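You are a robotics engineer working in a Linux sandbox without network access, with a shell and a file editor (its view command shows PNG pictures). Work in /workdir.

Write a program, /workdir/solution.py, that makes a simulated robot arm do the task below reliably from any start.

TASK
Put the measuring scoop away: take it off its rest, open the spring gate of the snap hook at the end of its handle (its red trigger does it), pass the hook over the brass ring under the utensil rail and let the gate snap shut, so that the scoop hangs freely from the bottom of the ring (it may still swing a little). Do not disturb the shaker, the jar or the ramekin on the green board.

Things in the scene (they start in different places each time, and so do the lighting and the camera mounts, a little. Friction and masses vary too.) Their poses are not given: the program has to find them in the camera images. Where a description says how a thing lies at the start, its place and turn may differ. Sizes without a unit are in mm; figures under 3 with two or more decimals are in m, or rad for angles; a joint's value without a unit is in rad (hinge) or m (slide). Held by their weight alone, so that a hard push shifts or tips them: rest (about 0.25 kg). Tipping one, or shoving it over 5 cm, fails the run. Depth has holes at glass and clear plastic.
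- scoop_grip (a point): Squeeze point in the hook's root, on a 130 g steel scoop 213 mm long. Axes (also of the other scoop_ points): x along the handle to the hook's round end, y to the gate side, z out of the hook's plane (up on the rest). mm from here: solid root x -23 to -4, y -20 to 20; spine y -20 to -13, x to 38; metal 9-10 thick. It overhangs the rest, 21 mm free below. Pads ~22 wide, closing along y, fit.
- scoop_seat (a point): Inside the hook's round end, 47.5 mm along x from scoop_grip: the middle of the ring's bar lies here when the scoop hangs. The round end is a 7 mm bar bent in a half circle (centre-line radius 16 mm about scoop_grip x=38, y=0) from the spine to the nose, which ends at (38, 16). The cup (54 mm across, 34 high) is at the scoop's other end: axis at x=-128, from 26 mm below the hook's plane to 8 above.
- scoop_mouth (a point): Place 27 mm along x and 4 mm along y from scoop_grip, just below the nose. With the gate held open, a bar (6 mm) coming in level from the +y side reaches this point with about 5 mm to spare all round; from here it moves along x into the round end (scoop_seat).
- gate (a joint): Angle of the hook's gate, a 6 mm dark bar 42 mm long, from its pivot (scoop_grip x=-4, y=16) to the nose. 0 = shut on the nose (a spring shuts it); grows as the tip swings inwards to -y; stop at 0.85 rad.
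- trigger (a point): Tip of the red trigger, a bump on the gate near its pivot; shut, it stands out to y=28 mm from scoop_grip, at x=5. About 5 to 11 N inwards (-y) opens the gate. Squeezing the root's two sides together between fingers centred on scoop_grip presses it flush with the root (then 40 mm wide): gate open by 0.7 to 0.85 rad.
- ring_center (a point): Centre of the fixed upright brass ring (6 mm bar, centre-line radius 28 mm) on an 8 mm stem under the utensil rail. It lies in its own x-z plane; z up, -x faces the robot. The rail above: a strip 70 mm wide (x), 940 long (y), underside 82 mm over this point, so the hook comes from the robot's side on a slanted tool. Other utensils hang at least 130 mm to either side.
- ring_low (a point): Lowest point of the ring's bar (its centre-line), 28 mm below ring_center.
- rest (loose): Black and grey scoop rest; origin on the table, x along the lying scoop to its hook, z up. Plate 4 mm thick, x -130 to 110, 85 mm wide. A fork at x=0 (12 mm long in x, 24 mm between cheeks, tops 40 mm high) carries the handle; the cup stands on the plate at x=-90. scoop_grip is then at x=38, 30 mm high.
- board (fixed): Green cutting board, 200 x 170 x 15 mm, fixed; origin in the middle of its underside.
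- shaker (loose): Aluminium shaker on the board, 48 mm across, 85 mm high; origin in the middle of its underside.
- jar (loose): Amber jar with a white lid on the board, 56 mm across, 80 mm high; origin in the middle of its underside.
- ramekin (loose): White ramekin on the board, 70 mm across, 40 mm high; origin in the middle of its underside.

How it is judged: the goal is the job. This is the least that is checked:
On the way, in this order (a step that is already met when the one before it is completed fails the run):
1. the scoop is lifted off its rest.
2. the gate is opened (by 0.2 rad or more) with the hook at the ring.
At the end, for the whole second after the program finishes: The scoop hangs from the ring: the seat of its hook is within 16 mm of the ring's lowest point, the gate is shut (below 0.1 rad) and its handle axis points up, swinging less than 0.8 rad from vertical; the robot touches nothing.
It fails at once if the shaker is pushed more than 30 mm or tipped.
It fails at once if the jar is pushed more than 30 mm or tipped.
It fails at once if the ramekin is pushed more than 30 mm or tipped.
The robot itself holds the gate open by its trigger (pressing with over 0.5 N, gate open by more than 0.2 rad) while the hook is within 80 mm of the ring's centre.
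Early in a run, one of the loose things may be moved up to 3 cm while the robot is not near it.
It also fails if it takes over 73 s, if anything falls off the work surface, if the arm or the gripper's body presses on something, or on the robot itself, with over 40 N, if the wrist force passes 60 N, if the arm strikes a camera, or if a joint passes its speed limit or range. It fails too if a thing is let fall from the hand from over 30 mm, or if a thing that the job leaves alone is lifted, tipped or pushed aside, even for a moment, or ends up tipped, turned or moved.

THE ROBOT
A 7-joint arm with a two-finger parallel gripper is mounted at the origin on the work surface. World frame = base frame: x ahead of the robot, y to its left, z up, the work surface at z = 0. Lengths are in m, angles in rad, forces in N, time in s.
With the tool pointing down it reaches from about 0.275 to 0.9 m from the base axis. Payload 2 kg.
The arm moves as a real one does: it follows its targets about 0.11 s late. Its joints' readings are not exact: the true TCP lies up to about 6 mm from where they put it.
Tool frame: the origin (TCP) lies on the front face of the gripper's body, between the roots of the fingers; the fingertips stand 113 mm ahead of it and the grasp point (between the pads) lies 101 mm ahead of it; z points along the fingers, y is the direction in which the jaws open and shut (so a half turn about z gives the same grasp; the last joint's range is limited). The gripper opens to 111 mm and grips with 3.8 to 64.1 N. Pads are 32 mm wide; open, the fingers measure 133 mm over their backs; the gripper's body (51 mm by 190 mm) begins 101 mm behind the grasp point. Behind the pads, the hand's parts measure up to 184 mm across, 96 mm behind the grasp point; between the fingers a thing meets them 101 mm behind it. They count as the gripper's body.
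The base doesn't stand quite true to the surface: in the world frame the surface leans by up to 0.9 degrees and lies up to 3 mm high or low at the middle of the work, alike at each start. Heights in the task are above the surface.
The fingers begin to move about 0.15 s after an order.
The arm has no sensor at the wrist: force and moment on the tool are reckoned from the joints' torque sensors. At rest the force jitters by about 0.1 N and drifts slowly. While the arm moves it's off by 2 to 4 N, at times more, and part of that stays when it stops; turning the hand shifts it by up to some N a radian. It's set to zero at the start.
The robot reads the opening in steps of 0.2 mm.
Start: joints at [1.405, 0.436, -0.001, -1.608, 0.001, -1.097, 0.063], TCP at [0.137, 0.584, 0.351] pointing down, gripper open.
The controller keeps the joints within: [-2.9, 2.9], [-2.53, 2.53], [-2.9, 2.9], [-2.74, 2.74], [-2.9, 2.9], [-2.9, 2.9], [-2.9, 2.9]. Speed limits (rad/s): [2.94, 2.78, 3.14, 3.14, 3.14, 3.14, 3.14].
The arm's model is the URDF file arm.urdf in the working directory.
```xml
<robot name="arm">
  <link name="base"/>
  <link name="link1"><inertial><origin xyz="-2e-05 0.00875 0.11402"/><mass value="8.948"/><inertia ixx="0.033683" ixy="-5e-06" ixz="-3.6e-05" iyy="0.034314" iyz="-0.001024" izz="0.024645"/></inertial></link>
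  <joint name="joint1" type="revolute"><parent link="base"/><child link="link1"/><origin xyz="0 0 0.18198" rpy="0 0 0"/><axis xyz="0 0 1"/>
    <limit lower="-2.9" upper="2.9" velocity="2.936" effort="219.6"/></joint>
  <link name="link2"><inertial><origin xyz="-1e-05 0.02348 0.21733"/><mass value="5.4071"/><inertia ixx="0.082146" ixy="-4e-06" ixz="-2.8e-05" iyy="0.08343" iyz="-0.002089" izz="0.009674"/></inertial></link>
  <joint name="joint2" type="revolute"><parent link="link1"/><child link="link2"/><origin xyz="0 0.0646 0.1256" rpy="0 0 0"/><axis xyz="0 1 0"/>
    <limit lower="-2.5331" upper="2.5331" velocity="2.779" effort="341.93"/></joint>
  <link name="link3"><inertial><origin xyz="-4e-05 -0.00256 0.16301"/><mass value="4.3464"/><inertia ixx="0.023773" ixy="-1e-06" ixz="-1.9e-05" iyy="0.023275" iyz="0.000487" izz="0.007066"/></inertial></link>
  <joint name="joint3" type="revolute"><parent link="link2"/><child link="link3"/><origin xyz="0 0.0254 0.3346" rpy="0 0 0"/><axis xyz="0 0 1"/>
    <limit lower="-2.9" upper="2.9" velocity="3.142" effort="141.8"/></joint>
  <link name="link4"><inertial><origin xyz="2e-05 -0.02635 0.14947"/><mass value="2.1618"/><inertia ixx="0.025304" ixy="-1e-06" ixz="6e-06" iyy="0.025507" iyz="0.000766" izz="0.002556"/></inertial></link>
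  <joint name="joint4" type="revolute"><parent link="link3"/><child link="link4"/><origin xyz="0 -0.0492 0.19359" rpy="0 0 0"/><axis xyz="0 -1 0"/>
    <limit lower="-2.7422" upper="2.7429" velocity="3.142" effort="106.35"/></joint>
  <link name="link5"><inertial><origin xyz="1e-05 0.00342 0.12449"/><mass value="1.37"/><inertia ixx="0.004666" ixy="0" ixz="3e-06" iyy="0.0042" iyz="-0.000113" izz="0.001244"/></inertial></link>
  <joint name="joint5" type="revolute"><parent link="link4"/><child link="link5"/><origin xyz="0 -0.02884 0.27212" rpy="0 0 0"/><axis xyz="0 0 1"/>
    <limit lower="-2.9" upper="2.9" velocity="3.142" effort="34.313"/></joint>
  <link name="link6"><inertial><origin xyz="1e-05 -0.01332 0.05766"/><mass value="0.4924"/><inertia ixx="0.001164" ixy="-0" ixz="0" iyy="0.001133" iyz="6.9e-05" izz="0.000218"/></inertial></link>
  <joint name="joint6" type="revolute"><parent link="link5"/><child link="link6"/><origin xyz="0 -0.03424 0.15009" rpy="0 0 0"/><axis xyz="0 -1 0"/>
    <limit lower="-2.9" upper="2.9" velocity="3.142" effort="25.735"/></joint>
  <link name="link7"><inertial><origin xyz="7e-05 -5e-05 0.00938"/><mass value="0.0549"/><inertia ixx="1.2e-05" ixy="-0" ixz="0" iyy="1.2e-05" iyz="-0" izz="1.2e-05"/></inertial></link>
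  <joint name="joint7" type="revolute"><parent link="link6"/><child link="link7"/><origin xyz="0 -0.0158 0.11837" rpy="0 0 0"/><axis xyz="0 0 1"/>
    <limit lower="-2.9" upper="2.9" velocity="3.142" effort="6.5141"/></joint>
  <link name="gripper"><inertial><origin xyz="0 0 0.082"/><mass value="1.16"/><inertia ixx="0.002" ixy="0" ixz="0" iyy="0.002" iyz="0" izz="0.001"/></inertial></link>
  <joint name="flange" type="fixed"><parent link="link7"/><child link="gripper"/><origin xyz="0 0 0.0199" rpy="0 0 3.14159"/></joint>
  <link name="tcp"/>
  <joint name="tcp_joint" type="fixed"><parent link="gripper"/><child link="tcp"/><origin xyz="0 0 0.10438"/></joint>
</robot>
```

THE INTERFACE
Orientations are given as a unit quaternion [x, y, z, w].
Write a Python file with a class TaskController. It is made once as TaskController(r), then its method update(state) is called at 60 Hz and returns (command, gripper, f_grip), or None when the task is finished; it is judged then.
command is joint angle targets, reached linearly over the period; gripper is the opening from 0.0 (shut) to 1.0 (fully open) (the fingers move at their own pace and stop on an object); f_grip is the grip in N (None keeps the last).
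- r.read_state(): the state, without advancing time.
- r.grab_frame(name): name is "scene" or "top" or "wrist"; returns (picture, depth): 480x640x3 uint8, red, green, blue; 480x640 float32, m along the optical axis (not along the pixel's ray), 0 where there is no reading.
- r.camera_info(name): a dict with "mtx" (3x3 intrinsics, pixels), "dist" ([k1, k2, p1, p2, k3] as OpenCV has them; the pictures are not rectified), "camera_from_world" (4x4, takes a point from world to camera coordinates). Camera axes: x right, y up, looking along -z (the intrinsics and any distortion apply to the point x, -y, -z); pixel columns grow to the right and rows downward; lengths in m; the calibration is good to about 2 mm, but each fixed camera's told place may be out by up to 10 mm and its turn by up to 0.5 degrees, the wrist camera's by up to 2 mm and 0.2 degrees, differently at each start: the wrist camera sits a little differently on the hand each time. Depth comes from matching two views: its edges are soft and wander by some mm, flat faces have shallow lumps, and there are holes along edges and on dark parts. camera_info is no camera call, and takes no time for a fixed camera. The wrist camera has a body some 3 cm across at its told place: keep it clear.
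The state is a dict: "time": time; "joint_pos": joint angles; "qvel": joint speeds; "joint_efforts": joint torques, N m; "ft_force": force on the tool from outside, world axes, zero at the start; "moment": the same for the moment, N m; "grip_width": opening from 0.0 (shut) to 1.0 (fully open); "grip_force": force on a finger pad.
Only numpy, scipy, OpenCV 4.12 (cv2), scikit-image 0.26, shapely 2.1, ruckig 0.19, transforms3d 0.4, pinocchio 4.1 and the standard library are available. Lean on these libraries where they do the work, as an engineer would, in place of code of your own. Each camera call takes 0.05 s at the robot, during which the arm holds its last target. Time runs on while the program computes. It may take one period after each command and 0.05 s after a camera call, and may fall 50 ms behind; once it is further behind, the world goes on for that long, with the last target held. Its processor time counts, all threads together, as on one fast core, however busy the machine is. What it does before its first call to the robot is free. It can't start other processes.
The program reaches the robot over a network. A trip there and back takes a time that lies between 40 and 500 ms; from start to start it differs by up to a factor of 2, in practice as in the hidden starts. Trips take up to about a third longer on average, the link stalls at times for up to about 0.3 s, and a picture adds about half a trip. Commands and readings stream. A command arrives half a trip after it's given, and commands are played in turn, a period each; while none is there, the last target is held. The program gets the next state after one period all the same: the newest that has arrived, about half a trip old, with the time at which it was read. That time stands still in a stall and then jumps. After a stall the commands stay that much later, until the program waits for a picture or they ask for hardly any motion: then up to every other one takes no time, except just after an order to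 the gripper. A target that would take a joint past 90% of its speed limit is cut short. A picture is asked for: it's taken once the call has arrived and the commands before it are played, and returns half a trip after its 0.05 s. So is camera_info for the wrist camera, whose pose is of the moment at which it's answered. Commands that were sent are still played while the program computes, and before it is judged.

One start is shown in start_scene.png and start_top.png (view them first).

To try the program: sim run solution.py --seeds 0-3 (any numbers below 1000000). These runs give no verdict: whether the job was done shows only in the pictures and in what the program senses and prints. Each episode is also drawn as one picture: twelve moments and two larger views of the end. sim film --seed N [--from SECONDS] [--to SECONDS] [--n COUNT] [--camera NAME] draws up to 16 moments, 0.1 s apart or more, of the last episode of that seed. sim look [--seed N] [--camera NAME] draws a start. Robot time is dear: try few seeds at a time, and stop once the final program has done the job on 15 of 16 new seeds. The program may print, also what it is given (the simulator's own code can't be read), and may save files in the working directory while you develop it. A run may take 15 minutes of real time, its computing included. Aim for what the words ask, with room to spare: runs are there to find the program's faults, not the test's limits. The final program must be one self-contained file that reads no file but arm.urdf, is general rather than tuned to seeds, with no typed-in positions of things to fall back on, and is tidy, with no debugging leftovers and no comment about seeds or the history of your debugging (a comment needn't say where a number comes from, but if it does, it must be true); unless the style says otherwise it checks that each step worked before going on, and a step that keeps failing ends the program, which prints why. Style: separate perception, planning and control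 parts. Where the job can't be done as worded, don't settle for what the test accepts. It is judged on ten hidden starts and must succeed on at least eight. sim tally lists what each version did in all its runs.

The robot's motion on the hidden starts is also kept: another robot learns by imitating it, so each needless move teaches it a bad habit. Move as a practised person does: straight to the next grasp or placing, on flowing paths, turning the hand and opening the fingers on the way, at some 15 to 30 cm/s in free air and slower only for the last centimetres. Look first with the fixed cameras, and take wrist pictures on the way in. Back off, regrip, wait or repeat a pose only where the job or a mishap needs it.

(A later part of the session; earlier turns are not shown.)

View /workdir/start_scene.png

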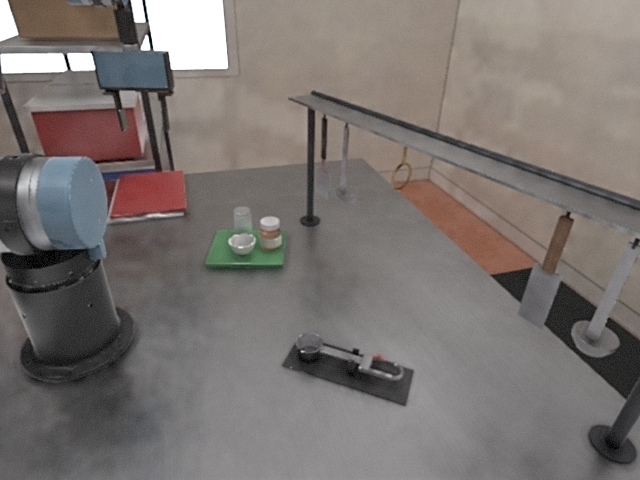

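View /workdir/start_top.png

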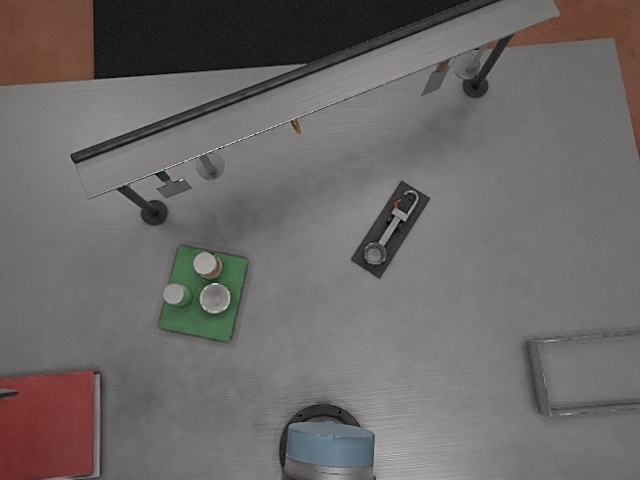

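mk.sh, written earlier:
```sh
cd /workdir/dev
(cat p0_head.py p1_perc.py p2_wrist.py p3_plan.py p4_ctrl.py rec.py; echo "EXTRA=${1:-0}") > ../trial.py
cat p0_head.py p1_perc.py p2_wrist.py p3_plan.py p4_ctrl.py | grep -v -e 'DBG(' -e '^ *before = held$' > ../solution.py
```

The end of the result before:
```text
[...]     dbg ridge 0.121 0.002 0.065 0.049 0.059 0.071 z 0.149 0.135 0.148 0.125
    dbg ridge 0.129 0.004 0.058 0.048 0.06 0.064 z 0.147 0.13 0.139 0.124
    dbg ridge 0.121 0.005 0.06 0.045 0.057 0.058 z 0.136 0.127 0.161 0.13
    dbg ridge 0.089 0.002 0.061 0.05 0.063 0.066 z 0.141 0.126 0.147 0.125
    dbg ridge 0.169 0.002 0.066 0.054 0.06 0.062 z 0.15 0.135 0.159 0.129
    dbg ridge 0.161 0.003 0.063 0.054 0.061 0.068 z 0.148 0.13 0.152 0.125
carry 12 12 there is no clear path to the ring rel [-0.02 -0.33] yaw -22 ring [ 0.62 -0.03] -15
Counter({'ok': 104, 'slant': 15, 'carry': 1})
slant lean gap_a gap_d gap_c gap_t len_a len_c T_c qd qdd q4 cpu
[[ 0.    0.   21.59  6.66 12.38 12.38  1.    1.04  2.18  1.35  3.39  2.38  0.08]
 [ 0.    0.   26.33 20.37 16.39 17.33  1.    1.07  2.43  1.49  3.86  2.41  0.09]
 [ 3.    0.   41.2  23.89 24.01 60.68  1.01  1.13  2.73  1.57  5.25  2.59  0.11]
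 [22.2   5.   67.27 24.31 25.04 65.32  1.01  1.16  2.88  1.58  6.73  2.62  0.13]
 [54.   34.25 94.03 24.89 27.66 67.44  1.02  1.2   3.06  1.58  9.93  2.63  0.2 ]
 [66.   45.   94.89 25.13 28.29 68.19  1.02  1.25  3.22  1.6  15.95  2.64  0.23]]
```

```bash
cd /workdir/dev; sh mk.sh 0; cd ..; cat solution.py | sed -n 1,420p
```

```bash
cd /workdir; sed -n '421,$p' solution.py; awk 'length>120' solution.py; sim run trial.py --seeds 210
```

```text
"""Hang the measuring scoop by its snap hook on the brass ring under the utensil rail.

Perception finds the things in the top camera's picture and refines them with the wrist
camera; planning chooses the hand's slant at the scoop and at the ring and lays smooth paths
clear of the rail and the board; control runs the steps and checks each of them.

Lengths are in m, angles in rad. Poses are 4x4 matrices; `a_in_b` is the pose of a in frame b.
"""
import os
from dataclasses import dataclass

import cv2
import numpy as np
import pinocchio as pin
import ruckig
from scipy import ndimage
from scipy.interpolate import BSpline, CubicSpline
from scipy.optimize import least_squares
from scipy.spatial import cKDTree
from scipy.spatial.transform import Rotation

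cv2.setNumThreads(1)

PERIOD = 1 / 60

# The scoop, in the frame of its squeeze point: x to the hook, y to the gate, z out of its plane.
GRIP_HEIGHT = 0.030
ROOT_WIDTH = 0.040
BEND_X, BEND_RADIUS, HOOK_BAR = 0.038, 0.016, 0.0035
APEX = np.array([BEND_X + BEND_RADIUS, 0.0, 0.0])
SEAT = np.array([0.0475, 0.0, 0.0])
CUP_X, CUP_RADIUS = -0.128, 0.027
FORK_X = -0.038

# The ring, in the frame of its centre: x away from the robot, y along the rail, z up.
RING_RADIUS, RING_BAR = 0.028, 0.003
APEX_ON_RING = RING_RADIUS - RING_BAR - HOOK_BAR
RING_UNDER_RAIL = 0.085
RAIL_HALF_WIDTH = 0.035

# The gripper, in the tool frame.
FULL_OPENING = 0.111
PAD_CENTRE, PAD_HALF_WIDTH, PAD_OVERHANG = 0.101, 0.016, 0.012


class StepFailed(Exception):
    """A step of the job did not work; the message says why."""


def pose(position=(0.0, 0.0, 0.0), yaw=0.0, pitch=0.0):
    """Pose at `position`, turned by `yaw` about z and then by `pitch` about its own y."""
    matrix = np.eye(4)
    matrix[:3, :3] = pin.rpy.rpyToMatrix(0.0, float(pitch), float(yaw))
    matrix[:3, 3] = position
    return matrix


def shifted(matrix, offset):
    """The pose moved by `offset`, given in the frame that the pose is expressed in."""
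    return pose(offset) @ matrix


def transform(matrix, points):
    return np.asarray(points) @ matrix[:3, :3].T + matrix[:3, 3]


def heading(matrix):
    return np.arctan2(matrix[1, 0], matrix[0, 0])


inverse = np.linalg.inv


# ---------------------------------------------------------------------------- perception


class Lens:
    """A camera's intrinsics."""

    def __init__(self, info):
        self.matrix, self.distortion = np.asarray(info["mtx"], float), np.asarray(info["dist"], float)
        ideal = cv2.initInverseRectificationMap(
            self.matrix, self.distortion, None, np.eye(3), (640, 480), cv2.CV_32FC2)[0]
        self.rays = np.dstack([ideal, np.ones((480, 640), np.float32)])

    def project(self, points):
        """Pixels (column, row) of points in the optical frame."""
        x, y = points[..., 0] / points[..., 2], points[..., 1] / points[..., 2]
        k1, k2, p1, p2, k3 = self.distortion
        r2 = x * x + y * y
        gain = 1 + r2 * (k1 + r2 * (k2 + r2 * k3)) + 2 * (p1 * y + p2 * x)
        return np.stack([x * gain + p2 * r2, y * gain + p1 * r2], -1) * self.matrix.diagonal()[:2] + self.matrix[:2, 2]


class View:
    """One picture, with the world point of each pixel in `cloud` (NaN where there is no depth)."""

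    def __init__(self, frame, lens, camera_in_world):
        self.colour, depth = frame
        self.softened = cv2.GaussianBlur(self.colour.astype(np.float32), (0, 0), 1.0)
        self.lens = lens
        self.camera = camera_in_world @ np.diag([1.0, -1.0, -1.0, 1.0])
        self.cloud = cv2.transform(lens.rays * np.where(depth > 0, depth, np.nan)[..., None], self.camera[:3])

    def project(self, points):
        """Pixels (column, row) of world points."""
        return self.lens.project(transform(inverse(self.camera), points))


def sample(image, pixels, outside=0.0):
    """Bilinear samples of a float32 image at pixels of shape (rows, columns, 2)."""
    return cv2.remap(image, pixels.astype(np.float32), None, cv2.INTER_LINEAR, borderValue=outside)


class Table:
    """The work surface as one camera sees it: a plane z = a x + b y + c."""

    def __init__(self, cloud):
        points = cloud.reshape(-1, 3)
        points = points[np.abs(points[:, 2]) < 0.03]
        if len(points) < 500:
            raise StepFailed("the work surface is not in the picture")
        points = points[::len(points) // 5000 + 1]
        self.plane = np.array([0.0, 0.0, np.median(points[:, 2])])
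        for tolerance in (0.012, 0.006, 0.003, 0.002):
            near = points[np.abs(self.height(points)) < tolerance]
            self.plane = np.linalg.lstsq(np.c_[near[:, :2], np.ones(len(near))], near[:, 2], rcond=None)[0]

    def height(self, points):
        return points[..., 2] - points[..., :2] @ self.plane[:2] - self.plane[2]

    def frame(self, x, y, yaw, height):
        """Pose parallel to the surface, `height` above it."""
        lean = pose((x, y, self.plane @ (x, y, 1.0) + height))
        lean[:3, :3] = pin.exp3(np.array([self.plane[1], -self.plane[0], 0.0]))
        return lean @ pose(yaw=yaw)


@dataclass
class Box:
    """An upright box."""
    centre: np.ndarray
    half: np.ndarray
    yaw: float

    @classmethod
    def between(cls, frame, low, high):
        low, high = np.asarray(low), np.asarray(high)
        return cls(transform(frame, (low + high) / 2), (high - low) / 2, heading(frame))


def blobs(mask, least):
    """Masks of the connected parts of `mask` that have at least `least` pixels, largest first."""
    _, labels, stats, _ = cv2.connectedComponentsWithStats(mask.astype(np.uint8))
    areas = stats[1:, cv2.CC_STAT_AREA]
    return [labels == i + 1 for i in np.argsort(-areas) if areas[i] >= least]


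def find_rail(cloud, height, table):
    """Frame in the middle of the rail's top face (x away from the robot), and the y of its two ends."""
    raised = blobs((height > 0.25) & (cloud[..., 0] > 0.25), 3000)
    if not raised:
        raise StepFailed("the utensil rail was not found")
    level = np.median(height[raised[0]])
    face = cloud[raised[0] & (np.abs(height - level) < 0.004)][:, :2]
    middle = face.mean(0)
    across = np.linalg.eigh(np.cov(face.T))[1][:, 0]
    across *= np.sign(across @ middle)
    ends = np.percentile((face - middle) @ (-across[1], across[0]), (0.2, 99.8))
    return table.frame(*middle, np.arctan2(across[1], across[0]), level), ends


def find_utensils(cloud, height, rail, ends):
    """For each utensil under the rail: its lowest and highest corner in the rail's frame."""
    local = transform(inverse(rail), cloud)
    under = (np.abs(local[..., 0]) < 0.025) & (local[..., 2] < -0.13) & (height > 0.115)
    local = local[cv2.morphologyEx(under.astype(np.uint8), cv2.MORPH_OPEN, np.ones((3, 3))) > 0]
    local = local[(local[:, 1] > ends[0] + 0.06) & (local[:, 1] < ends[1] - 0.06)]
    local = local[np.argsort(local[:, 1])]
    parts = np.split(local, np.flatnonzero(np.diff(local[:, 1]) > 0.008) + 1)
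    spans = [np.percentile(part, (3, 97), axis=0) for part in parts if len(part) >= 15]
    return [span + [(-0.006, -0.006, 0.0), (0.0, 0.006, 0.0)] for span in spans if np.ptp(span[:, 1]) > 0.02]


def find_ring(view, rail, ends, utensils):
    """Ring frame, from the thin yellow arc that shows in front of the rail, away from the utensils."""
    red, green, blue = cv2.split(view.colour.astype(np.float32))
    yellow = (np.minimum(red, green) - blue) / (green + 30)
    angles = np.radians(np.arange(35, 100, 5))
    arc = RING_RADIUS * np.c_[-np.sin(angles), 0 * angles, -np.cos(angles)] - (0, 0, RING_UNDER_RAIL)
    along = np.arange(ends[0] + 0.1, ends[1] - 0.1, 0.001)
    points = transform(rail, arc[None] + along[:, None, None] * (0, 1, 0))
    profile = ndimage.uniform_filter1d(sample(yellow, view.project(points)).mean(1), 5)
    ridge = profile - np.maximum(np.roll(profile, 11), np.roll(profile, -11))
    for low, high in utensils:
        ridge[(along > low[1] - 0.06) & (along < high[1] + 0.06)] = 0
    best = np.argmax(ridge)
    if ridge[best] < 0.03:
        raise StepFailed("the brass ring was not found")
    return pose(transform(rail, (0.0, along[best], -RING_UNDER_RAIL)), heading(rail))


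def scoop_pattern():
    """Points (x, y) on the scoop as seen from above, and points on a band around it."""
    grid = np.mgrid[-0.18:0.085:0.001, -0.05:0.05:0.001].transpose(1, 2, 0)
    x, y = grid[..., 0], grid[..., 1]
    from_cup = np.hypot(x - CUP_X, y)
    from_slot = np.hypot(x - np.clip(x, 0.0, BEND_X), y)
    handle = (x > CUP_X + CUP_RADIUS) & (x < 0) & (np.abs(y) < 0.006)
    root = (x > -0.023) & (x < -0.004) & (np.abs(y) < 0.019)
    hook = (x > -0.005) & (np.abs(from_slot - BEND_RADIUS) < 0.003)
    solid = (np.abs(from_cup - 0.025) < 0.003) | handle | root | hook
    away = ndimage.distance_transform_edt(~ndimage.binary_fill_holes(solid))
    band = (away > 7) & (away < 16) & (np.abs(x - FORK_X) > 0.012)
    return grid[::4, ::4][solid[::4, ::4]], grid[::6, ::6][band[::6, ::6]]


class ScoopMatcher:
    """Scores places (x, y, yaw) of the lying scoop against the heights in a depth picture."""

    SOLID, BAND = scoop_pattern()

    def __init__(self, view, height, table, fringe):
        self.view, self.table = view, table
        tall = cv2.dilate((height > 0.06).astype(np.uint8), np.ones((fringe, fringe), np.uint8))
        seen = np.isfinite(height) & (tall == 0)
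        raised = np.where(seen, np.clip((height - 0.007) / 0.014, 0, 1), 0)
        self.field = np.dstack([raised, seen]).astype(np.float32)

    def raised_share(self, places, pattern):
        """For each place: the share of the pattern's seen points that are raised, and the share seen."""
        turn = np.exp(1j * places[:, 2:])
        flat = places[:, :1] + 1j * places[:, 1:2] + turn * (pattern[:, 0] + 1j * pattern[:, 1])
        points = np.dstack([flat.real, flat.imag, np.zeros(flat.shape)])
        points[..., 2] = GRIP_HEIGHT + 0.004 - self.table.height(points)
        raised, seen = sample(self.field, self.view.project(points)).mean(1).T
        return raised / (seen + 0.1), seen

    def score(self, places):
        return self.raised_share(places, self.SOLID)[0] - self.raised_share(places, self.BAND)[0]

    def search(self, place, reach, turn, rounds):
        """Best place within `reach` and `turn` of `place`, on ever finer grids, and its score."""
        for count in rounds:
            grid = np.mgrid[-1:1:count * 1j, -1:1:count * 1j, -1:1:5j].reshape(3, -1).T
            places = place + grid * (reach, reach, turn)
            scores = self.score(places)
            place = places[np.argmax(scores)]
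            reach, turn = reach * 2 / (count - 1), turn / 2
        return place, scores.max()


def find_scoop(view, cloud, height, table):
    """Pose of the lying scoop in the top picture: round rims are tried as its cup."""
    matcher = ScoopMatcher(view, height, table, fringe=5)
    radius = 0.025 * view.lens.matrix[0, 0] / view.camera[2, 3]
    distance = np.hypot(*np.mgrid[-20:21, -20:21]) - radius
    rim, around = np.abs(distance) < 1.5, (np.abs(distance) > 4) & (distance < 8)
    response = cv2.filter2D(matcher.field[..., 0], -1, rim / rim.sum() - around / around.sum())
    peaks = (response == cv2.dilate(response, np.ones((15, 15)))) & (response > 0.2) & np.isfinite(height)
    cups = cloud[peaks][np.argsort(-response[peaks])[:6]]
    if not len(cups):
        raise StepFailed("the scoop was not found")
    yaws = np.radians(np.arange(-180, 180, 5))
    offsets = np.c_[-CUP_X * np.cos(yaws), -CUP_X * np.sin(yaws), yaws]
    places = np.vstack([offsets + (*cup[:2], 0.0) for cup in cups])
    place, score = matcher.search(places[np.argmax(matcher.score(places))], 0.012, 0.1, (7, 5))
    if score < 0.45:
        raise StepFailed("the scoop was not found")
    return table.frame(*place, GRIP_HEIGHT)


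def find_standing_things(cloud, height, table, scoop):
    """Boxes around what stands on the work surface, but for the robot and the scoop's rest."""
    local = transform(inverse(scoop), cloud)
    on_rest = (np.abs(local[..., 0] + 0.048) < 0.13) & (np.abs(local[..., 1]) < 0.05)
    low = (height < 0.115) & ~on_rest & (np.hypot(cloud[..., 0], cloud[..., 1]) > 0.17)
    boxes = []
    for level, ceiling in ((0.01, 0.025), (0.028, 0.06), (0.065, 0.115)):
        mask = cv2.morphologyEx((low & (height > level)).astype(np.uint8), cv2.MORPH_OPEN, np.ones((3, 3)))
        for blob in blobs(mask, 80):
            top = min(height[blob].max() + 0.005, ceiling)
            (x, y), (length, width), degrees = cv2.minAreaRect(cloud[blob][:, :2].astype(np.float32))
            frame = table.frame(x, y, np.radians(degrees), 0.0)
            boxes.append(Box.between(frame, (-length / 2, -width / 2, -0.1), (length / 2, width / 2, top)))
    return boxes


def rail_boxes(rail, ends, utensils):
    """Boxes around the rail, its posts and the utensils, drawn out away from the robot."""
    far, ground = 0.3, -0.5
    return [Box.between(rail, (-RAIL_HALF_WIDTH, ends[0], -0.005), (far, ends[1], 0.012)),
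            Box.between(rail, (0.0, ends[0], ground), (far, ends[0] + 0.045, 0.0)),
            Box.between(rail, (0.0, ends[1] - 0.045, ground), (far, ends[1], 0.0)),
            *(Box.between(rail, low, (far, high[1], 0.0)) for low, high in utensils)]


@dataclass
class Scene:
    """What the top camera tells about the work place."""
    scoop: np.ndarray
    ring: np.ndarray
    boxes: list


def survey(view):
    """The scene, with the camera's error in height taken out by way of the work surface."""
    cloud = view.cloud
    table = Table(cloud)
    height = table.height(cloud)
    rail, ends = find_rail(cloud, height, table)
    utensils = find_utensils(cloud, height, rail, ends)
    ring = find_ring(view, rail, ends, utensils)
    scoop = find_scoop(view, cloud, height, table)
    boxes = rail_boxes(rail, ends, utensils) + find_standing_things(cloud, height, table, scoop)
    error = np.array([0.0, 0.0, table.plane @ (*(scoop[:2, 3] + ring[:2, 3]) / 2, 1.0)])
    boxes = [Box(box.centre - error, box.half, box.yaw) for box in boxes]
    return Scene(shifted(scoop, -error), shifted(ring, -error), boxes)


class Shape:
    """A thing made of round bars, given as rows (x, y, z, radius) of spheres along their centre lines.

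    `hiding` are further spheres that have no outline of their own.
    """

    def __init__(self, bars, hiding):
        self.bars, self.spheres = np.vstack(bars), np.vstack([*bars, *hiding])
        self.tree = cKDTree(self.bars[:, :3])

    def distance(self, points):
        """Distance of points, given in the shape's frame, from the centre lines of its bars."""
        return self.tree.query(points)[0]

    def outline(self, eye):
        """Points on the outline as seen from `eye`, and their outward normals, in the shape's frame."""
        sights = self.spheres[:, :3] - eye
        ranges = np.linalg.norm(sights, axis=1)
        sights /= ranges[:, None]
        bars, along = self.bars[::2], sights[:len(self.bars):2]
        across = np.cross(along, (0.6, 0.8, 0.0) if abs(along[0, 2]) > 0.5 else (0.0, 0.0, 1.0))
        across /= np.linalg.norm(across, axis=1, keepdims=True)
        angles = np.linspace(0, 2 * np.pi, 32, endpoint=False)[:, None, None]
        normals = np.cos(angles) * across + np.sin(angles) * np.cross(along, across)
        points, normals = (bars[:, :3] + bars[:, 3:] * normals).reshape(-1, 3), normals.reshape(-1, 3)
        rays = (points - eye) / np.linalg.norm(points - eye, axis=1, keepdims=True)
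        free = np.all(rays @ sights.T < np.cos(0.99 * self.spheres[:, 3] / ranges), axis=1)
        return points[free], normals[free]


def straight_bar(start, end, radius):
    centres = np.linspace(start, end, int(np.linalg.norm(np.subtract(end, start)) / 0.0008) + 2)
    return np.c_[centres, np.full(len(centres), radius)]


def bent_bar(centre, first, second, span, radius):
    """A bar along centre + cos(a) first + sin(a) second, for a from 0 to `span`."""
    angles = np.linspace(0, span, int(span * np.linalg.norm(first) / 0.0008))[:, None]
    return np.c_[centre + np.cos(angles) * first + np.sin(angles) * second, np.full(len(angles), radius)]


RING = Shape([bent_bar((0, 0, 0), (RING_RADIUS, 0, 0), (0, 0, RING_RADIUS), 2 * np.pi, RING_BAR),
              straight_bar((0, 0, RING_RADIUS + 0.004), (0, 0, 0.05), 0.004)],
             [straight_bar((0, 0, 0.05), (0, 0, 0.06), 0.0042)])
HOOK_BARS = [bent_bar((BEND_X, 0, 0), (0, -BEND_RADIUS, 0), (BEND_RADIUS, 0, 0), np.pi, HOOK_BAR),
             straight_bar((0.012, -0.0164, 0), (BEND_X, -0.0164, 0), 0.0038)]
SPINE_FOOT = straight_bar((0, -0.0164, 0), (0.012, -0.0164, 0), 0.004)
OPEN_HOOK = Shape(HOOK_BARS, [SPINE_FOOT])
SHUT_HOOK = Shape(HOOK_BARS, [SPINE_FOOT, straight_bar((0.025, BEND_RADIUS, 0), (0.036, BEND_RADIUS, 0), 0.0037)])


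def colour_edges(view, points, normals, reach):
    """For world points on an outline: how far along its normal the picture's edge lies, and if there is one.

    The outermost clear edge counts, since highlights make stronger ones inside shiny metal.
    """
    steps = np.linspace(reach, -reach, 33)
    profiles = sample(view.softened, view.project(points[:, None] + steps[:, None] * normals[:, None]))
    slopes = np.linalg.norm(np.gradient(profiles, steps * 1000, axis=1), axis=2)
    inner = slopes[:, 1:-1]
    peaks = (inner >= slopes[:, :-2]) & (inner >= slopes[:, 2:])
    clear = peaks & (inner > np.maximum(8.0, 0.4 * inner.max(1, keepdims=True)))
    return steps[1:-1][np.argmax(clear, axis=1)], clear.any(1)


def fit_shape(view, points, shape, guess, doubt):
    """The shape's pose near `guess`, and the share of its outline that is confirmed by the picture.

    Depth points bring it close and fix its range; colour edges, which are sharper, then fix the rest.
    `doubt` says how far the guess may be out, as three shifts and three turns in its own frame.
    """
    local = transform(inverse(guess), points)
    change = np.zeros(6)
    outline = normals = edges = np.zeros((0, 3))

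    def moved(change):
        return pin.SE3(pin.exp3(change[3:]), change[:3]).homogeneous

    def depth_misses(change, local):
        return shape.distance((local - change[:3]) @ pin.exp3(change[3:]))

    def edge_misses(change):
        return ((transform(moved(change), outline) - edges) * normals).sum(1)

    def misses(change):
        errors = np.r_[depth_misses(change, near) / 0.003, edge_misses(change) / 0.0004]
        return np.r_[errors / (1 + errors ** 2) ** 0.4, 3 * change / doubt]

    for depth_reach, edge_reach in ((0.009, 0), (0.006, 0), (0.005, 0.0035), (0.005, 0.003), (0.005, 0.0015)):
        near = local[depth_misses(change, local) < depth_reach]
        near = near[::len(near) // 200 + 1]
        if edge_reach:
            now = guess @ moved(change)
            outline, normals = shape.outline(transform(inverse(now), view.camera[:3, 3]))
            offsets, found = colour_edges(view, transform(now, outline), normals @ now[:3, :3].T, edge_reach)
            edges = transform(moved(change), outline + offsets[:, None] * normals)[found]
            outline, normals = outline[found], normals[found] @ moved(change)[:3, :3].T
        change = least_squares(misses, change, x_scale=doubt, method="lm", ftol=1e-3, max_nfev=80).x
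    return guess @ moved(change), np.sum(np.abs(edge_misses(change)) < 0.0007) / len(found)
```

```text

def points_near(view, centre, radius):
    """Depth points around `centre`, each pushed along its ray from a bar's face to its middle."""
    points = view.cloud.reshape(-1, 3)
    points = points[np.abs(points[:, 2] - centre[2]) < radius]
    points = points[np.linalg.norm(points - centre, axis=1) < radius]
    rays = points - view.camera[:3, 3]
    return points + 0.0025 * rays / np.linalg.norm(rays, axis=1, keepdims=True)


def locate_lying_scoop(view, guess):
    """Pose of the scoop on its rest in a wrist picture; it may have been moved since `guess`."""
    table = Table(view.cloud)
    matcher = ScoopMatcher(view, table.height(view.cloud), table, fringe=9)
    place, score = matcher.search(np.r_[guess[:2, 3], heading(guess)], 0.05, 0.24, (17, 7, 5))
    scoop = table.frame(*place, GRIP_HEIGHT)
    scoop, share = fit_shape(view, points_near(view, transform(scoop, (BEND_X, 0, 0)), 0.035), SHUT_HOOK, scoop,
                             np.array([0.003, 0.003, 0.0005, 0.001, 0.001, 0.01]))
    if score < 0.5 or share < 0.3:
        raise StepFailed("the wrist camera does not see the scoop")
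    return scoop


def locate_held_scoop(view, expected):
    """Pose of the scoop between the fingers, with a check that its gate is open."""
    points = points_near(view, transform(expected, (0.042, 0, 0)), 0.028)
    scoop, share = fit_shape(view, points, OPEN_HOOK, expected, np.array([0.004, 0.002, 0.004, 0.03, 0.04, 0.08]))
    in_mouth = np.abs(transform(inverse(scoop), points) - (0.026, 0.014, 0.0)) < (0.004, 0.006, 0.006)
    if share < 0.3:
        raise StepFailed("the hook is not seen between the fingers")
    if in_mouth.all(1).sum() > 40:
        raise StepFailed("the gate is not open far enough")
    return scoop


def locate_ring(view, guess, scoop):
    """Pose of the ring in a wrist picture that also shows the held scoop, at the pose `scoop`."""
    points = points_near(view, guess[:3, 3], 0.06)
    from_scoop = transform(inverse(scoop), points)
    points = points[(from_scoop[:, 1] > 0.026) & (from_scoop[:, 0] > 0.018)]
    if len(points) < 200:
        raise StepFailed("the wrist camera does not see the ring")
    x, y, z = transform(inverse(guess), points[::len(points) // 120 + 1]).T
    shifts = np.mgrid[-0.028:0.029:0.004, -0.028:0.029:0.004, -0.02:0.021:0.004].reshape(3, -1)
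    dx, dy, dz = shifts[..., None]
    misses = np.minimum(np.hypot(np.hypot(x - dx, z - dz) - RING_RADIUS, y - dy), 0.008).sum(1)
    ring, share = fit_shape(view, points, RING, guess @ pose(shifts[:, np.argmin(misses)]),
                            np.array([0.008, 0.008, 0.008, 0.02, 0.02, 0.15]))
    if share < 0.3:
        raise StepFailed("the wrist camera does not see the ring")
    return ring


def bar_in_hook(view, ring, scoop):
    """Where the ring's bar passes through the plane of the held hook, in the scoop's frame."""
    points = points_near(view, ring[:3, 3], 0.05)
    scoop, hook_share = fit_shape(view, points[RING.distance(transform(inverse(ring), points)) > 0.006], OPEN_HOOK,
                                  scoop, np.array([0.001, 0.001, 0.001, 0.01, 0.02, 0.02]))
    ring, ring_share = fit_shape(view, points[OPEN_HOOK.distance(transform(inverse(scoop), points)) > 0.006], RING,
                                 ring, np.array([0.003, 0.003, 0.003, 0.01, 0.01, 0.02]))
    if min(hook_share, ring_share) < 0.2:
        raise StepFailed("hook and ring are not seen together")
    lower_half = RING.bars[RING.bars[:, 2] < 0, :3]
    bar = transform(inverse(scoop) @ ring, lower_half)
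    return bar[np.argmin(np.abs(bar[:, 2]))]


def check_hanging(view, ring):
    """Raises unless the hook is seen hanging from the bottom of the ring with no gate across its inside."""
    ring = fit_shape(view, points_near(view, transform(ring, (0.0, 0.0, 0.02)), 0.04), RING, ring,
                     np.array([0.004, 0.004, 0.004, 0.01, 0.01, 0.02]))[0]
    lowest = transform(ring, (0.0, 0.0, -RING_RADIUS))
    points = points_near(view, lowest, 0.045)
    points = points[RING.distance(transform(inverse(ring), points)) > 0.006]
    if len(points) < 300:
        raise StepFailed("the scoop is not on the ring")
    few = points[::len(points) // 80 + 1]
    guesses = [pose(transform(ring, (slide, 0.0, -APEX_ON_RING)), heading(ring) + turn,
                    swing - np.pi / 2) @ pose(-APEX)
               for slide in (-0.007, 0.0, 0.007) for turn in np.linspace(-0.8, 0.8, 7)
               for swing in np.linspace(-0.75, 0.75, 9)]
    local = np.vstack([transform(inverse(guess), few) for guess in guesses])
    misses = np.minimum(SHUT_HOOK.distance(local), 0.008).reshape(len(guesses), -1).sum(1)
    scoop, share = fit_shape(view, points, SHUT_HOOK, guesses[np.argmin(misses)],
                             np.array([0.004, 0.004, 0.004, 0.15, 0.15, 0.1]))
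    inside = np.abs(transform(inverse(scoop), points) - (0.02, 0.0, 0.0)) < (0.008, 0.007, 0.008)
    if share < 0.2 or np.linalg.norm(transform(scoop, SEAT) - lowest) > 0.014:
        raise StepFailed("the hook is not seen at the bottom of the ring")
    if inside.all(1).sum() > 100:
        raise StepFailed("the gate has not shut")


# ------------------------------------------------------------------------------ planning

FAST, NEAR, SLOW = 0.28, 0.12, 0.05


class Arm:
    """Kinematics of the arm, and spheres that cover it."""

    LIMITS = np.array([2.8, 2.4, 2.8, 2.62, 2.8, 2.8, 2.8])
    POSTURE_WEIGHTS = np.array([0.02, 0.02, 1.0, 0.02, 0.2, 0.02, 0.02])
    # Rows of (x, y, z, radius) in the frames of joints 4, 5 and 6.
    LINK_SPHERES = {
        4: [(0, -0.02, 0, 0.065), (0, 0.07, 0, 0.07), *((0, -0.027, z, 0.043) for z in (0.1, 0.16, 0.22, 0.28))],
        5: [(0, 0.005, 0.075, 0.033), (0, -0.03, 0.15, 0.043), (0, 0.005, 0.15, 0.04), (0, 0.04, 0.15, 0.043)],
        6: [(0, -0.016, 0.06, 0.028), (0, -0.016, 0.11, 0.028)],
    }

    def __init__(self):
        beside = os.path.join(os.path.dirname(os.path.abspath(__file__)), "arm.urdf")
        self.model = pin.buildModelFromUrdf(beside if os.path.exists(beside) else "arm.urdf")
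        self.data = self.model.createData()
        self.tcp = self.model.getFrameId("tcp")

    def tool(self, q):
        pin.forwardKinematics(self.model, self.data, q)
        return pin.updateFramePlacement(self.model, self.data, self.tcp).homogeneous

    def frames(self, qs):
        """For each row of joint angles: the poses of the sphere-bearing links and of the tool."""
        out = np.empty((len(qs), 4, 4, 4))
        for i, q in enumerate(qs):
            out[i, 3] = self.tool(q)
            for k, joint in enumerate(self.LINK_SPHERES):
                out[i, k] = self.data.oMi[joint].homogeneous
        return out

    def solve(self, target, seed):
        """Joint angles for a tool pose with the elbow up and the forearm little rolled, or None."""
        q, freedom = seed.copy(), 1 / self.POSTURE_WEIGHTS
        for _ in range(60):
            now = self.tool(q)
            error = np.r_[target[:3, 3] - now[:3, 3], pin.log3(target[:3, :3] @ now[:3, :3].T)]
            jacobian = pin.computeFrameJacobian(self.model, self.data, q, self.tcp, pin.LOCAL_WORLD_ALIGNED)
            relax = -0.5 * q * (0, 0, 1, 0, 1, 0, 0)
            weighted = freedom[:, None] * jacobian.T
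            step = relax + weighted @ np.linalg.solve(jacobian @ weighted + 1e-7 * np.eye(6), error - jacobian @ relax)
            size = np.abs(step).max()
            q += step * min(1.0, 0.35 / max(size, 1e-9))
            if size < 3e-4:
                break
        reached = np.abs(self.tool(q) - target).max() < 3e-4
        return q if reached and np.all(np.abs(q) < self.LIMITS + 0.08) else None

    def solve_each(self, targets, seed):
        """Joint angles for tool poses in a row, or None if one is out of reach."""
        qs = []
        for target in targets:
            seed = self.solve(target, seed)
            if seed is None:
                return None
            qs.append(seed)
        return np.array(qs)

    @staticmethod
    def facing(position):
        """A seed for `solve`: the arm bent over `position`."""
        return np.array([np.arctan2(position[1], position[0]), 0.4, 0.0, -2.0, 0.0, 0.0, 0.0])


class Clearance:
    """How far the arm, the hand and a held scoop are from the things around and from each other."""

    BASE = Box(np.array([0.0, 0.0, 0.15]), np.array([0.085, 0.085, 0.25]), 0.0)
    # Set low, as the surface's place is known better than the margins allow for.
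    SURFACE = Box(np.array([0.5, 0.0, -0.508]), np.array([2.0, 2.0, 0.5]), 0.0)
    HAND = ([(0, y, z, 0.028) for y in (-0.068, -0.034, 0.0, 0.034, 0.068) for z in (-0.026, -0.078)]
            + [(x, y, z, 0.01) for x in (-0.019, 0.019) for y in (-0.088, 0.088) for z in (-0.007, -0.097)])
    SCOOP = [(CUP_X, 0, -0.009, 0.033), (-0.08, 0, 0, 0.012), (-0.045, 0, 0, 0.012), (BEND_X, 0, 0, 0.02)]

    def __init__(self, arm, camera, boxes, scoop_in_tool=None):
        self.arm = arm
        spread = 0.043 if scoop_in_tool is None else 0.025
        fingers = [(0, y, z, 0.018) for y in (-spread, spread) for z in (0.03, 0.065, 0.098)]
        on_tool = [(*camera, 0.024), *self.HAND, *fingers]
        if scoop_in_tool is not None:
            on_tool += [(*transform(scoop_in_tool, sphere[:3]), sphere[3]) for sphere in self.SCOOP]
        groups = [*arm.LINK_SPHERES.values(), on_tool]
        self.link = np.repeat(np.arange(4), [len(group) for group in groups])
        spheres = np.vstack(groups)
        self.offsets, self.radii = np.c_[spheres[:, :3], np.ones(len(spheres))], spheres[:, 3]
        self.forearm, self.camera = np.flatnonzero(self.link < 2), np.argmax(self.link == 3)
        boxes = [*boxes, self.BASE, self.SURFACE]
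        to_box = np.array([inverse(pose(box.centre, box.yaw))[:3] for box in boxes])
        self.to_boxes = to_box.transpose(1, 0, 2).reshape(-1, 4).T
        self.halves = np.array([box.half for box in boxes]).T

    def gaps(self, frames):
        """One gap per sphere, and last the gap between the wrist camera and the forearm."""
        centres = np.einsum("nsij,sj->nsi", frames[:, self.link], self.offsets)
        beyond = np.abs((centres @ self.to_boxes).reshape(*centres.shape[:2], 3, -1)) - self.halves
        outside = np.sqrt((np.maximum(beyond, 0) ** 2).sum(2))
        around = (outside + np.minimum(beyond.max(2), 0)).min(2) - self.radii
        apart = np.linalg.norm(centres[:, self.forearm] - centres[:, self.camera, None], axis=2)
        return np.c_[around, (apart - self.radii[self.forearm]).min(1) - self.radii[self.camera]]

    def least(self, qs):
        return self.gaps(self.arm.frames(qs)).min()


def spline_basis(count, samples):
    """Weights of `count` control points at even places along a clamped B-spline."""
    degree = min(3, count - 1)
    knots = np.r_[np.zeros(degree), np.linspace(0, 1, count - degree + 1), np.ones(degree)]
    return BSpline.design_matrix(np.linspace(0, 1, samples), knots, degree).toarray()


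def pad_points(tools):
    return tools[..., :3, 3] + PAD_CENTRE * tools[..., :3, 2]


def bridge(clearance, head, tail, free=4, margin=0.035):
    """Control points: `head`, then free ones laid for a short, smooth and clear path, then `tail`."""
    samples, arm = 26, clearance.arm
    basis = spline_basis(len(head) + free + len(tail), samples)
    free_basis = basis[:, len(head):len(head) + free]
    slope, bend = np.diff(np.eye(samples), axis=0), np.diff(np.eye(samples), 2, axis=0)
    evenness = np.vstack([slope, 2 * bend])

    def controls(x):
        return np.vstack([head, x.reshape(free, 7), tail])

    def features(qs, caution):
        """Per sample: where the hand and the joints are, and by how much they overstep their bounds."""
        frames = arm.frames(qs)
        excess = np.maximum(np.abs(qs) - arm.LIMITS, 0)
        if caution:
            excess = np.c_[excess, caution * np.maximum(margin - clearance.gaps(frames), 0)]
        return np.c_[pad_points(frames[:, 3]), 0.07 * qs], excess

    def residuals(x, caution):
        place, excess = features(basis @ controls(x), caution)
        return np.r_[(evenness @ place).ravel(), excess.ravel()]

    def jacobian(x, caution):
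        nudged = (basis @ controls(x))[:, None] + 1e-4 * np.vstack([np.zeros(7), np.eye(7)])
        rates = []
        for values in features(nudged.reshape(-1, 7), caution):
            values = values.reshape(samples, 8, -1)
            rate = np.einsum("njf,nc->nfcj", (values[:, 1:] - values[:, :1]) / 1e-4, free_basis)
            rates.append(rate.reshape(samples, -1))
        return np.vstack([(evenness @ rates[0]).reshape(-1, free * 7), rates[1].reshape(-1, free * 7)])

    # First the direct path; then it is bent away from things.
    x = np.linspace(head[-1], tail[0], free + 2)[1:-1].ravel()
    for caution in (0.0, 2.0):
        x = least_squares(residuals, x, jacobian, method="lm", ftol=2e-3, max_nfev=20, args=(caution,)).x
    return controls(x)


def trajectory(arm, controls, speeds):
    """Joint targets, one a period, along the B-spline of `controls` at about the hand's `speeds`."""
    basis = spline_basis(len(controls), 120)
    qs = basis @ controls
    tools = np.array([arm.tool(q) for q in qs])
    turns = Rotation.from_matrix(tools[:, :3, :3])
    needs = np.c_[np.linalg.norm(np.diff(pad_points(tools), axis=0), axis=1) / (basis @ speeds)[1:],
                  (turns[1:] * turns[:-1].inv()).magnitude() / 1.3,
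                  np.abs(np.diff(qs, axis=0)).max(1) / 1.6]
    clock = np.r_[0.0, np.cumsum((needs ** 6).sum(1) ** (1 / 6) + 1e-6)]
    ramp, profile = ruckig.InputParameter(1), ruckig.Trajectory(1)
    ramp.current_position, ramp.target_position = [0.0], [clock[-1]]
    ramp.max_velocity, ramp.max_acceleration, ramp.max_jerk = [1.0], [3.0], [18.0]
    ruckig.Ruckig(1).calculate(ramp, profile)
    times = np.linspace(0, profile.duration, int(profile.duration / PERIOD) + 2)[1:]
    return CubicSpline(clock, qs)([profile.at_time(t)[0][0] for t in times])


def tool_in_scoop(slant):
    """The grasp on the hook's root with the hand leaning back over the handle by `slant`.

    The pads are set back to keep their corners out of the hook's mouth, but still cover the trigger.
    """
    corner = PAD_HALF_WIDTH * np.cos(slant) + PAD_OVERHANG * np.sin(slant)
    edge_in_hook_plane = 1 / max(np.cos(slant) / PAD_HALF_WIDTH, np.sin(slant) / PAD_OVERHANG)
    setback = min(corner - 0.013, edge_in_hook_plane - 0.012)
    return pose((-setback, 0.0, 0.0), pitch=-slant) @ np.diag([1.0, -1.0, -1.0, 1.0]) @ pose((0.0, 0.0, -PAD_CENTRE))


def backed(tool, distance):
    return tool @ pose((0.0, 0.0, -distance))


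@dataclass
class Stance:
    """How the scoop is held at the ring: its handle's lean from upright, and the hand's heading."""
    lean: float
    yaw: float

    def threading(self, ring, scoop_in_tool):
        """Tool poses from beside the ring, sideways through the open gate and down to just over the bar."""
< truncated lines 293-295 >
...aw=self.yaw, pitch=self.lean - np.pi / 2) @ pose(yaw=skew)
        handle = np.arctan2(*(ring[:3, :3].T @ scoop[:3, 0])[::2])

        def with_bar_at(place, angle):
            """The scoop with the ring's bar, `angle` up its near side, at `place` in the hook."""
            bar = transform(ring, -RING_RADIUS * np.array([np.sin(angle), 0.0, np.cos(angle)]))
            return shifted(scoop, bar - transform(scoop, place))

        fingertip = (PAD_HALF_WIDTH, -ROOT_WIDTH / 2, PAD_CENTRE + PAD_OVERHANG)
        finger = transform(inverse(scoop_in_tool), fingertip)[0]
        mouth = np.clip((finger + BEND_X - HOOK_BAR) / 2, 0.025, 0.028)
        way = [(mouth + 0.001, 0.062, -0.015), (mouth + 0.001, 0.046, -0.003), (mouth + 0.001, 0.030, 0.0),
               (mouth, 0.018, 0.0), (mouth, 0.007, 0.0), (0.032, 0.0, 0.0)]
        poses = [with_bar_at(place, handle) for place in way]
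        touching = APEX[0] - (RING_BAR + HOOK_BAR) / np.cos(handle / 2)
        poses += [with_bar_at((touching - play, 0.0, 0.0), handle / 2) for play in (0.0075, 0.0015)]
        return np.array(poses) @ inverse(scoop_in_tool)


def under_ring(tool, ring, scoop_in_tool):
    """The tool pose, shifted so that the scoop would hang upright from the ring between its pads."""
    scoop = tool @ scoop_in_tool
    squeeze_point = transform(ring, (0.0, 0.0, -APEX_ON_RING - APEX[0]))
    # The trigger springs out and pushes the scoop towards the other finger.
    return shifted(tool, squeeze_point - transform(scoop, (0.0, -0.002, 0.0)))


def withdrawn(tool):
    """Pose with the fingers drawn back from the hanging scoop, the hand tipping down as it goes."""
    pads = pose((0.0, 0.0, PAD_CENTRE))
    return shifted(backed(tool, 0.04) @ pads @ pose(pitch=-0.2) @ inverse(pads), (0.0, 0.0, 0.01))


class Planner:
    """Chooses the hand's poses and returns joint trajectories between them."""

    HOVER = 0.07
    MARGIN = 0.02

    def __init__(self, arm, camera, scene):
        self.arm, self.camera, self.boxes = arm, camera, scene.boxes
        self.hoop = Box.between(scene.ring, (-0.031, -0.004, -0.031), (0.031, 0.004, RING_UNDER_RAIL))
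        self.empty = Clearance(arm, camera, [*scene.boxes, self.hoop])

    def joints(self, tools, seed, what):
        qs = self.arm.solve_each(tools, seed)
        if qs is None:
            raise StepFailed(f"{what} is out of the arm's reach")
        return qs

    def way_in(self, tool):
        return [backed(tool, self.HOVER + 0.03), backed(tool, self.HOVER)]

    def choose_slant(self, scoop):
        """The least slant of the hand that keeps it and its camera clear of the rail and the utensils."""
        options = []
        for slant in np.radians(np.arange(0, 67, 3)):
            tool = scoop @ tool_in_scoop(slant)
            qs = self.arm.solve_each([*self.way_in(tool), tool, shifted(tool, (0.0, 0.0, 0.02))],
                                     self.arm.facing(scoop[:3, 3]))
            if qs is not None:
                gap = self.empty.least(qs)
                if gap >= self.MARGIN:
                    return slant
                options.append((gap, slant))
        if not options or max(options)[0] < 0:
            raise StepFailed("there is no room for the hand at the scoop")
        return max(options)[1]

    def approach(self, q, scoop, slant):
        """To where the wrist camera looks at the scoop, a little short of the grasp."""
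        tool = scoop @ tool_in_scoop(slant)
        tail = self.joints(self.way_in(tool), self.arm.facing(scoop[:3, 3]), "the scoop")
        controls = bridge(self.empty, q[None], tail)
        self.require_room(self.empty, controls, "to the scoop")
        return trajectory(self.arm, controls, np.full(len(controls), FAST))

    def descent(self, q, scoop, slant):
        tool = scoop @ tool_in_scoop(slant)
        qs = self.joints([backed(tool, 0.04), backed(tool, 0.02), tool], q, "the scoop")
        return trajectory(self.arm, np.vstack([q, qs]), np.array([0.2, 0.15, NEAR, SLOW]))

    def choose_stance(self, ring, scoop_in_tool):
        """The most upright and square way to hold the scoop at the ring that the arm has room for."""
        loaded = Clearance(self.arm, self.camera, self.boxes, scoop_in_tool)
        unloaded = Clearance(self.arm, self.camera, self.boxes)
        options = sorted(((lean / 10) ** 2 + (turn / 20) ** 2, lean, turn)
                         for lean in range(0, 56, 5) for turn in range(-32, 33, 8))
        best_cost, best = np.inf, None
        for cost, lean, turn in options:
            if cost >= best_cost:
                break
            stance = Stance(np.radians(lean), heading(ring) + np.radians(turn))
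            beside, *_, seated = stance.threading(ring, scoop_in_tool)
            upright = under_ring(seated, ring, scoop_in_tool)
            qs = self.arm.solve_each([beside, seated, upright, withdrawn(upright)], self.arm.facing(ring[:3, 3]))
            if qs is None or np.any(np.abs(qs) > self.arm.LIMITS):
                continue
            gap = min(loaded.least(qs[:2]), unloaded.least(qs[2:]))
            cost += (max(self.MARGIN - gap, 0) / 0.004) ** 2
            if gap > 0 and cost < best_cost:
                best_cost, best = cost, stance
        if best is None:
            raise StepFailed("there is no room for the hand at the ring")
        return best

    def carry(self, q, scoop, ring, stance, scoop_in_tool):
        """Up out of the rest's fork, and on to the place beside the ring."""
        rest = Box.between(scoop, (FORK_X - 0.01, -0.02, -0.1), (FORK_X + 0.01, 0.02, 0.0))
        loaded = Clearance(self.arm, self.camera, [*self.boxes, rest, self.hoop], scoop_in_tool)
        tool = self.arm.tool(q)
        head = self.joints([shifted(tool, (0.0, 0.0, rise)) for rise in (0.014, 0.03)], q, "the lift")
        beside = stance.threading(ring, scoop_in_tool)[0]
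        tail = self.joints([beside], self.arm.facing(ring[:3, 3]), "the ring")
        controls = bridge(loaded, np.vstack([q, head]), tail)
        self.require_room(Clearance(self.arm, self.camera, [*self.boxes, self.hoop], scoop_in_tool), controls, "to the ring")
        return trajectory(self.arm, controls, np.r_[NEAR, NEAR, np.full(len(controls) - 3, FAST), 0.2])

    def thread(self, q, ring, stance, scoop_in_tool):
        tools = stance.threading(ring, scoop_in_tool)[1:]
        controls = np.vstack([q, self.joints(tools, q, "the ring")])
        return trajectory(self.arm, controls, np.r_[NEAR, NEAR, 0.08, np.full(len(controls) - 3, SLOW)])

    def settle(self, q, ring, scoop_in_tool):
        tool = under_ring(self.arm.tool(q), ring, scoop_in_tool)
        return trajectory(self.arm, np.vstack([q, self.joints([tool], q, "the ring")]), np.full(2, 0.08))

    def withdraw(self, q):
        controls = np.vstack([q, self.joints([withdrawn(self.arm.tool(q))], q, "the way back")])
        return trajectory(self.arm, controls, np.full(2, 0.15))

    @staticmethod
    def back_along(path):
        """The way back over the part of a trajectory that was run, starting gently."""
        progress = (len(path) - 1) * (1 + np.cos(np.linspace(0, np.pi, len(path) + 12))) / 2
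        return np.array([np.interp(progress, np.arange(len(path)), joint) for joint in path.T]).T

    @staticmethod
    def require_room(clearance, controls, where):
        if clearance.least((spline_basis(len(controls), 40) @ controls)[4:]) < 0:
            raise StepFailed(f"there is no clear path {where}")


# ------------------------------------------------------------------------------- control


class TaskController:
    """Runs the job. Each step is a generator that yields one joint target a period."""

    OPENING = 0.08
    PINCH = 0.0435
    GRIP_FORCE = 55.0
    BUMP_FORCE = 15.0
    TRIES = 3

    def __init__(self, r):
        self.robot = r
        self.arm = Arm()
        self.top_info = r.camera_info("top")
        top_frame = r.grab_frame("top")
        wrist_info = r.camera_info("wrist")
        self.state = r.read_state()
        self.target = np.array(self.state["joint_pos"])
        self.opening = FULL_OPENING
        self.wrist_lens = Lens(wrist_info)
        self.wrist_mount = inverse(wrist_info["camera_from_world"] @ self.arm.tool(self.target))
        self.steps = self.job(top_frame)

    def update(self, state):
        self.state = state
        try:
            self.target = next(self.steps)
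        except StopIteration:
            return None
        except StepFailed as failure:
            print(f"Stopped: {failure}.")
            return None
        return self.target, self.opening / FULL_OPENING, self.GRIP_FORCE

    def job(self, top_frame):
        self.scene = self.look_from_above(top_frame)
        self.planner = Planner(self.arm, self.wrist_mount[:3, 3], self.scene)
        scoop, held = yield from self.pick_up()
        stance = self.planner.choose_stance(self.scene.ring, held)
        yield from self.planner.carry(self.target, scoop, self.scene.ring, stance, held)
        ring, held = yield from self.hook_on(stance, held)
        yield from self.let_go(ring, held)
        yield from self.observe(lambda view, tool: check_hanging(view, ring))
        print("The scoop hangs from the ring.")

    def look_from_above(self, frame):
        lens, camera = Lens(self.top_info), inverse(self.top_info["camera_from_world"])
        for _ in range(self.TRIES - 1):
            try:
                return survey(View(frame, lens, camera))
            except StepFailed:
                frame = self.robot.grab_frame("top")
        return survey(View(frame, lens, camera))

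    def pick_up(self):
        """Squeezes the hook's root, which opens the gate. Returns the scoop's pose in the world and in the tool."""
        scoop = self.scene.scoop
        self.opening = self.OPENING
        yield from self.planner.approach(self.target, scoop, self.planner.choose_slant(scoop))
        for _ in range(self.TRIES):
            scoop = yield from self.observe(lambda view, tool: locate_lying_scoop(view, scoop))
            slant = self.planner.choose_slant(scoop)
            path = self.planner.descent(self.target, scoop, slant)
            done = yield from self.follow_gently(path)
            if done == len(path):
                self.opening = 0.0
                yield from self.wait_until(self.holding, 1.2)
                if self.holding():
                    return scoop, inverse(tool_in_scoop(slant))
                self.opening = self.OPENING
                yield from self.wait_until(lambda: self.width() > 0.07, 1.2)
            yield from self.planner.back_along(path[:done])
        raise StepFailed("the fingers do not close on the hook's root")

    def hook_on(self, stance, held):
        """Passes the open hook over the ring's bar and lowers it. Returns the ring's pose and the scoop's in the tool."""
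        ring = self.scene.ring

        def locate(view, tool):
            scoop = locate_held_scoop(view, tool @ held)
            return locate_ring(view, ring, scoop), inverse(tool) @ scoop

        for _ in range(self.TRIES):
            if not self.holding():
                raise StepFailed("the scoop has slipped from the fingers")
            ring, held = yield from self.observe(locate)
            path = self.planner.thread(self.target, ring, stance, held)
            done = yield from self.follow_gently(path)
            if done == len(path):
                bar = yield from self.observe(lambda view, tool: bar_in_hook(view, ring, tool @ held))
                if np.linalg.norm(bar - SEAT) < 0.007:
                    return ring, held
            yield from self.planner.back_along(path[:done])
        raise StepFailed("the hook does not go over the ring")

    def let_go(self, ring, held):
        """Eases the squeeze so that the gate shuts, then opens the fingers and draws them back.

        Half way the gate's spring still pinches the scoop lightly. The hand then moves under the
        ring, and the scoop turns upright in that pinch, which takes most of the swing out of it.
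        """
        yield from self.ease(ROOT_WIDTH, self.PINCH)
        yield from self.planner.settle(self.target, ring, held)
        yield from self.ease(self.PINCH, 0.05)
        self.opening = self.OPENING + 0.01
        yield from self.wait_until(lambda: self.width() > 0.05, 1.2)
        if self.width() <= 0.05:
            raise StepFailed("the fingers do not open")
        yield from self.planner.withdraw(self.target)

    def observe(self, interpret):
        """Applies interpret(view, tool pose) to a wrist picture, and to fresh ones if it fails."""
        for tries_left in reversed(range(self.TRIES)):
            yield from [self.target] * 6
            frame = self.robot.grab_frame("wrist")
            tool = self.arm.tool(self.robot.read_state()["joint_pos"])
            try:
                return interpret(View(frame, self.wrist_lens, tool @ self.wrist_mount), tool)
            except StepFailed:
                if not tries_left:
                    raise

    def follow_gently(self, path):
        """Follows the path until the hand bumps into something. Returns how many targets were sent."""
        force = np.array(self.robot.read_state()["ft_force"])
        for done, target in enumerate(path):
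            if done and np.linalg.norm(self.state["ft_force"] - force) > self.BUMP_FORCE:
                return done
            yield target
        return len(path)

    def ease(self, start, end):
        for self.opening in np.linspace(start, end, 12):
            yield self.target

    def wait_until(self, condition, seconds):
        for _ in range(round(seconds / PERIOD)):
            if condition():
                return
            yield self.target

    def width(self):
        return self.state["grip_width"] * FULL_OPENING

    def holding(self):
        return abs(self.width() - ROOT_WIDTH) < 0.0025 and self.state["grip_force"] > 0.7 * self.GRIP_FORCE
        self.require_room(Clearance(self.arm, self.camera, [*self.boxes, self.hoop], scoop_in_tool), controls, "to the ring")
        """Passes the open hook over the ring's bar and lowers it. Returns the ring's pose and the scoop's in the tool."""
seed 210: ran (17.36 s, 0.77 s of it while the program computed)
  peaks (forces smoothed over 0.04 s; joint_speed as a share of its limit): {'wrist_N': 39.86, 'joint_speed': 0.49}
  printed:
      dbg ridge 0.153 0.018 0.061 0.048 0.071 0.069 z 0.154 0.129 0.139 0.122
      dbg lying 0.867 0.734
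      dbg slant 66.0 5.3 16.5 1.1 0.4 -0.2 -1.7
      dbg stance 40.0 -16.0
      dbg held 0.864 0.0
      dbg ring 0.966
      dbg inhand -5.2 -0.9 -2.3 0.3 1.1 3.2 ring -10.1 7.2 -6.2 -0.7 -0.1 -1.5
      dbg seat 0.71 0.79
      dbg bar 46.507 2.167 -0.095
      dbg hang 0.764 0.0 0.002 0.198
    The scoop hangs from the ring.
      end at 15.4917
    /workdir/data/run_1799221596760863261.pkl
seed 210 drawn, picture: /workdir/pics/film_29_210.png
1 run
```

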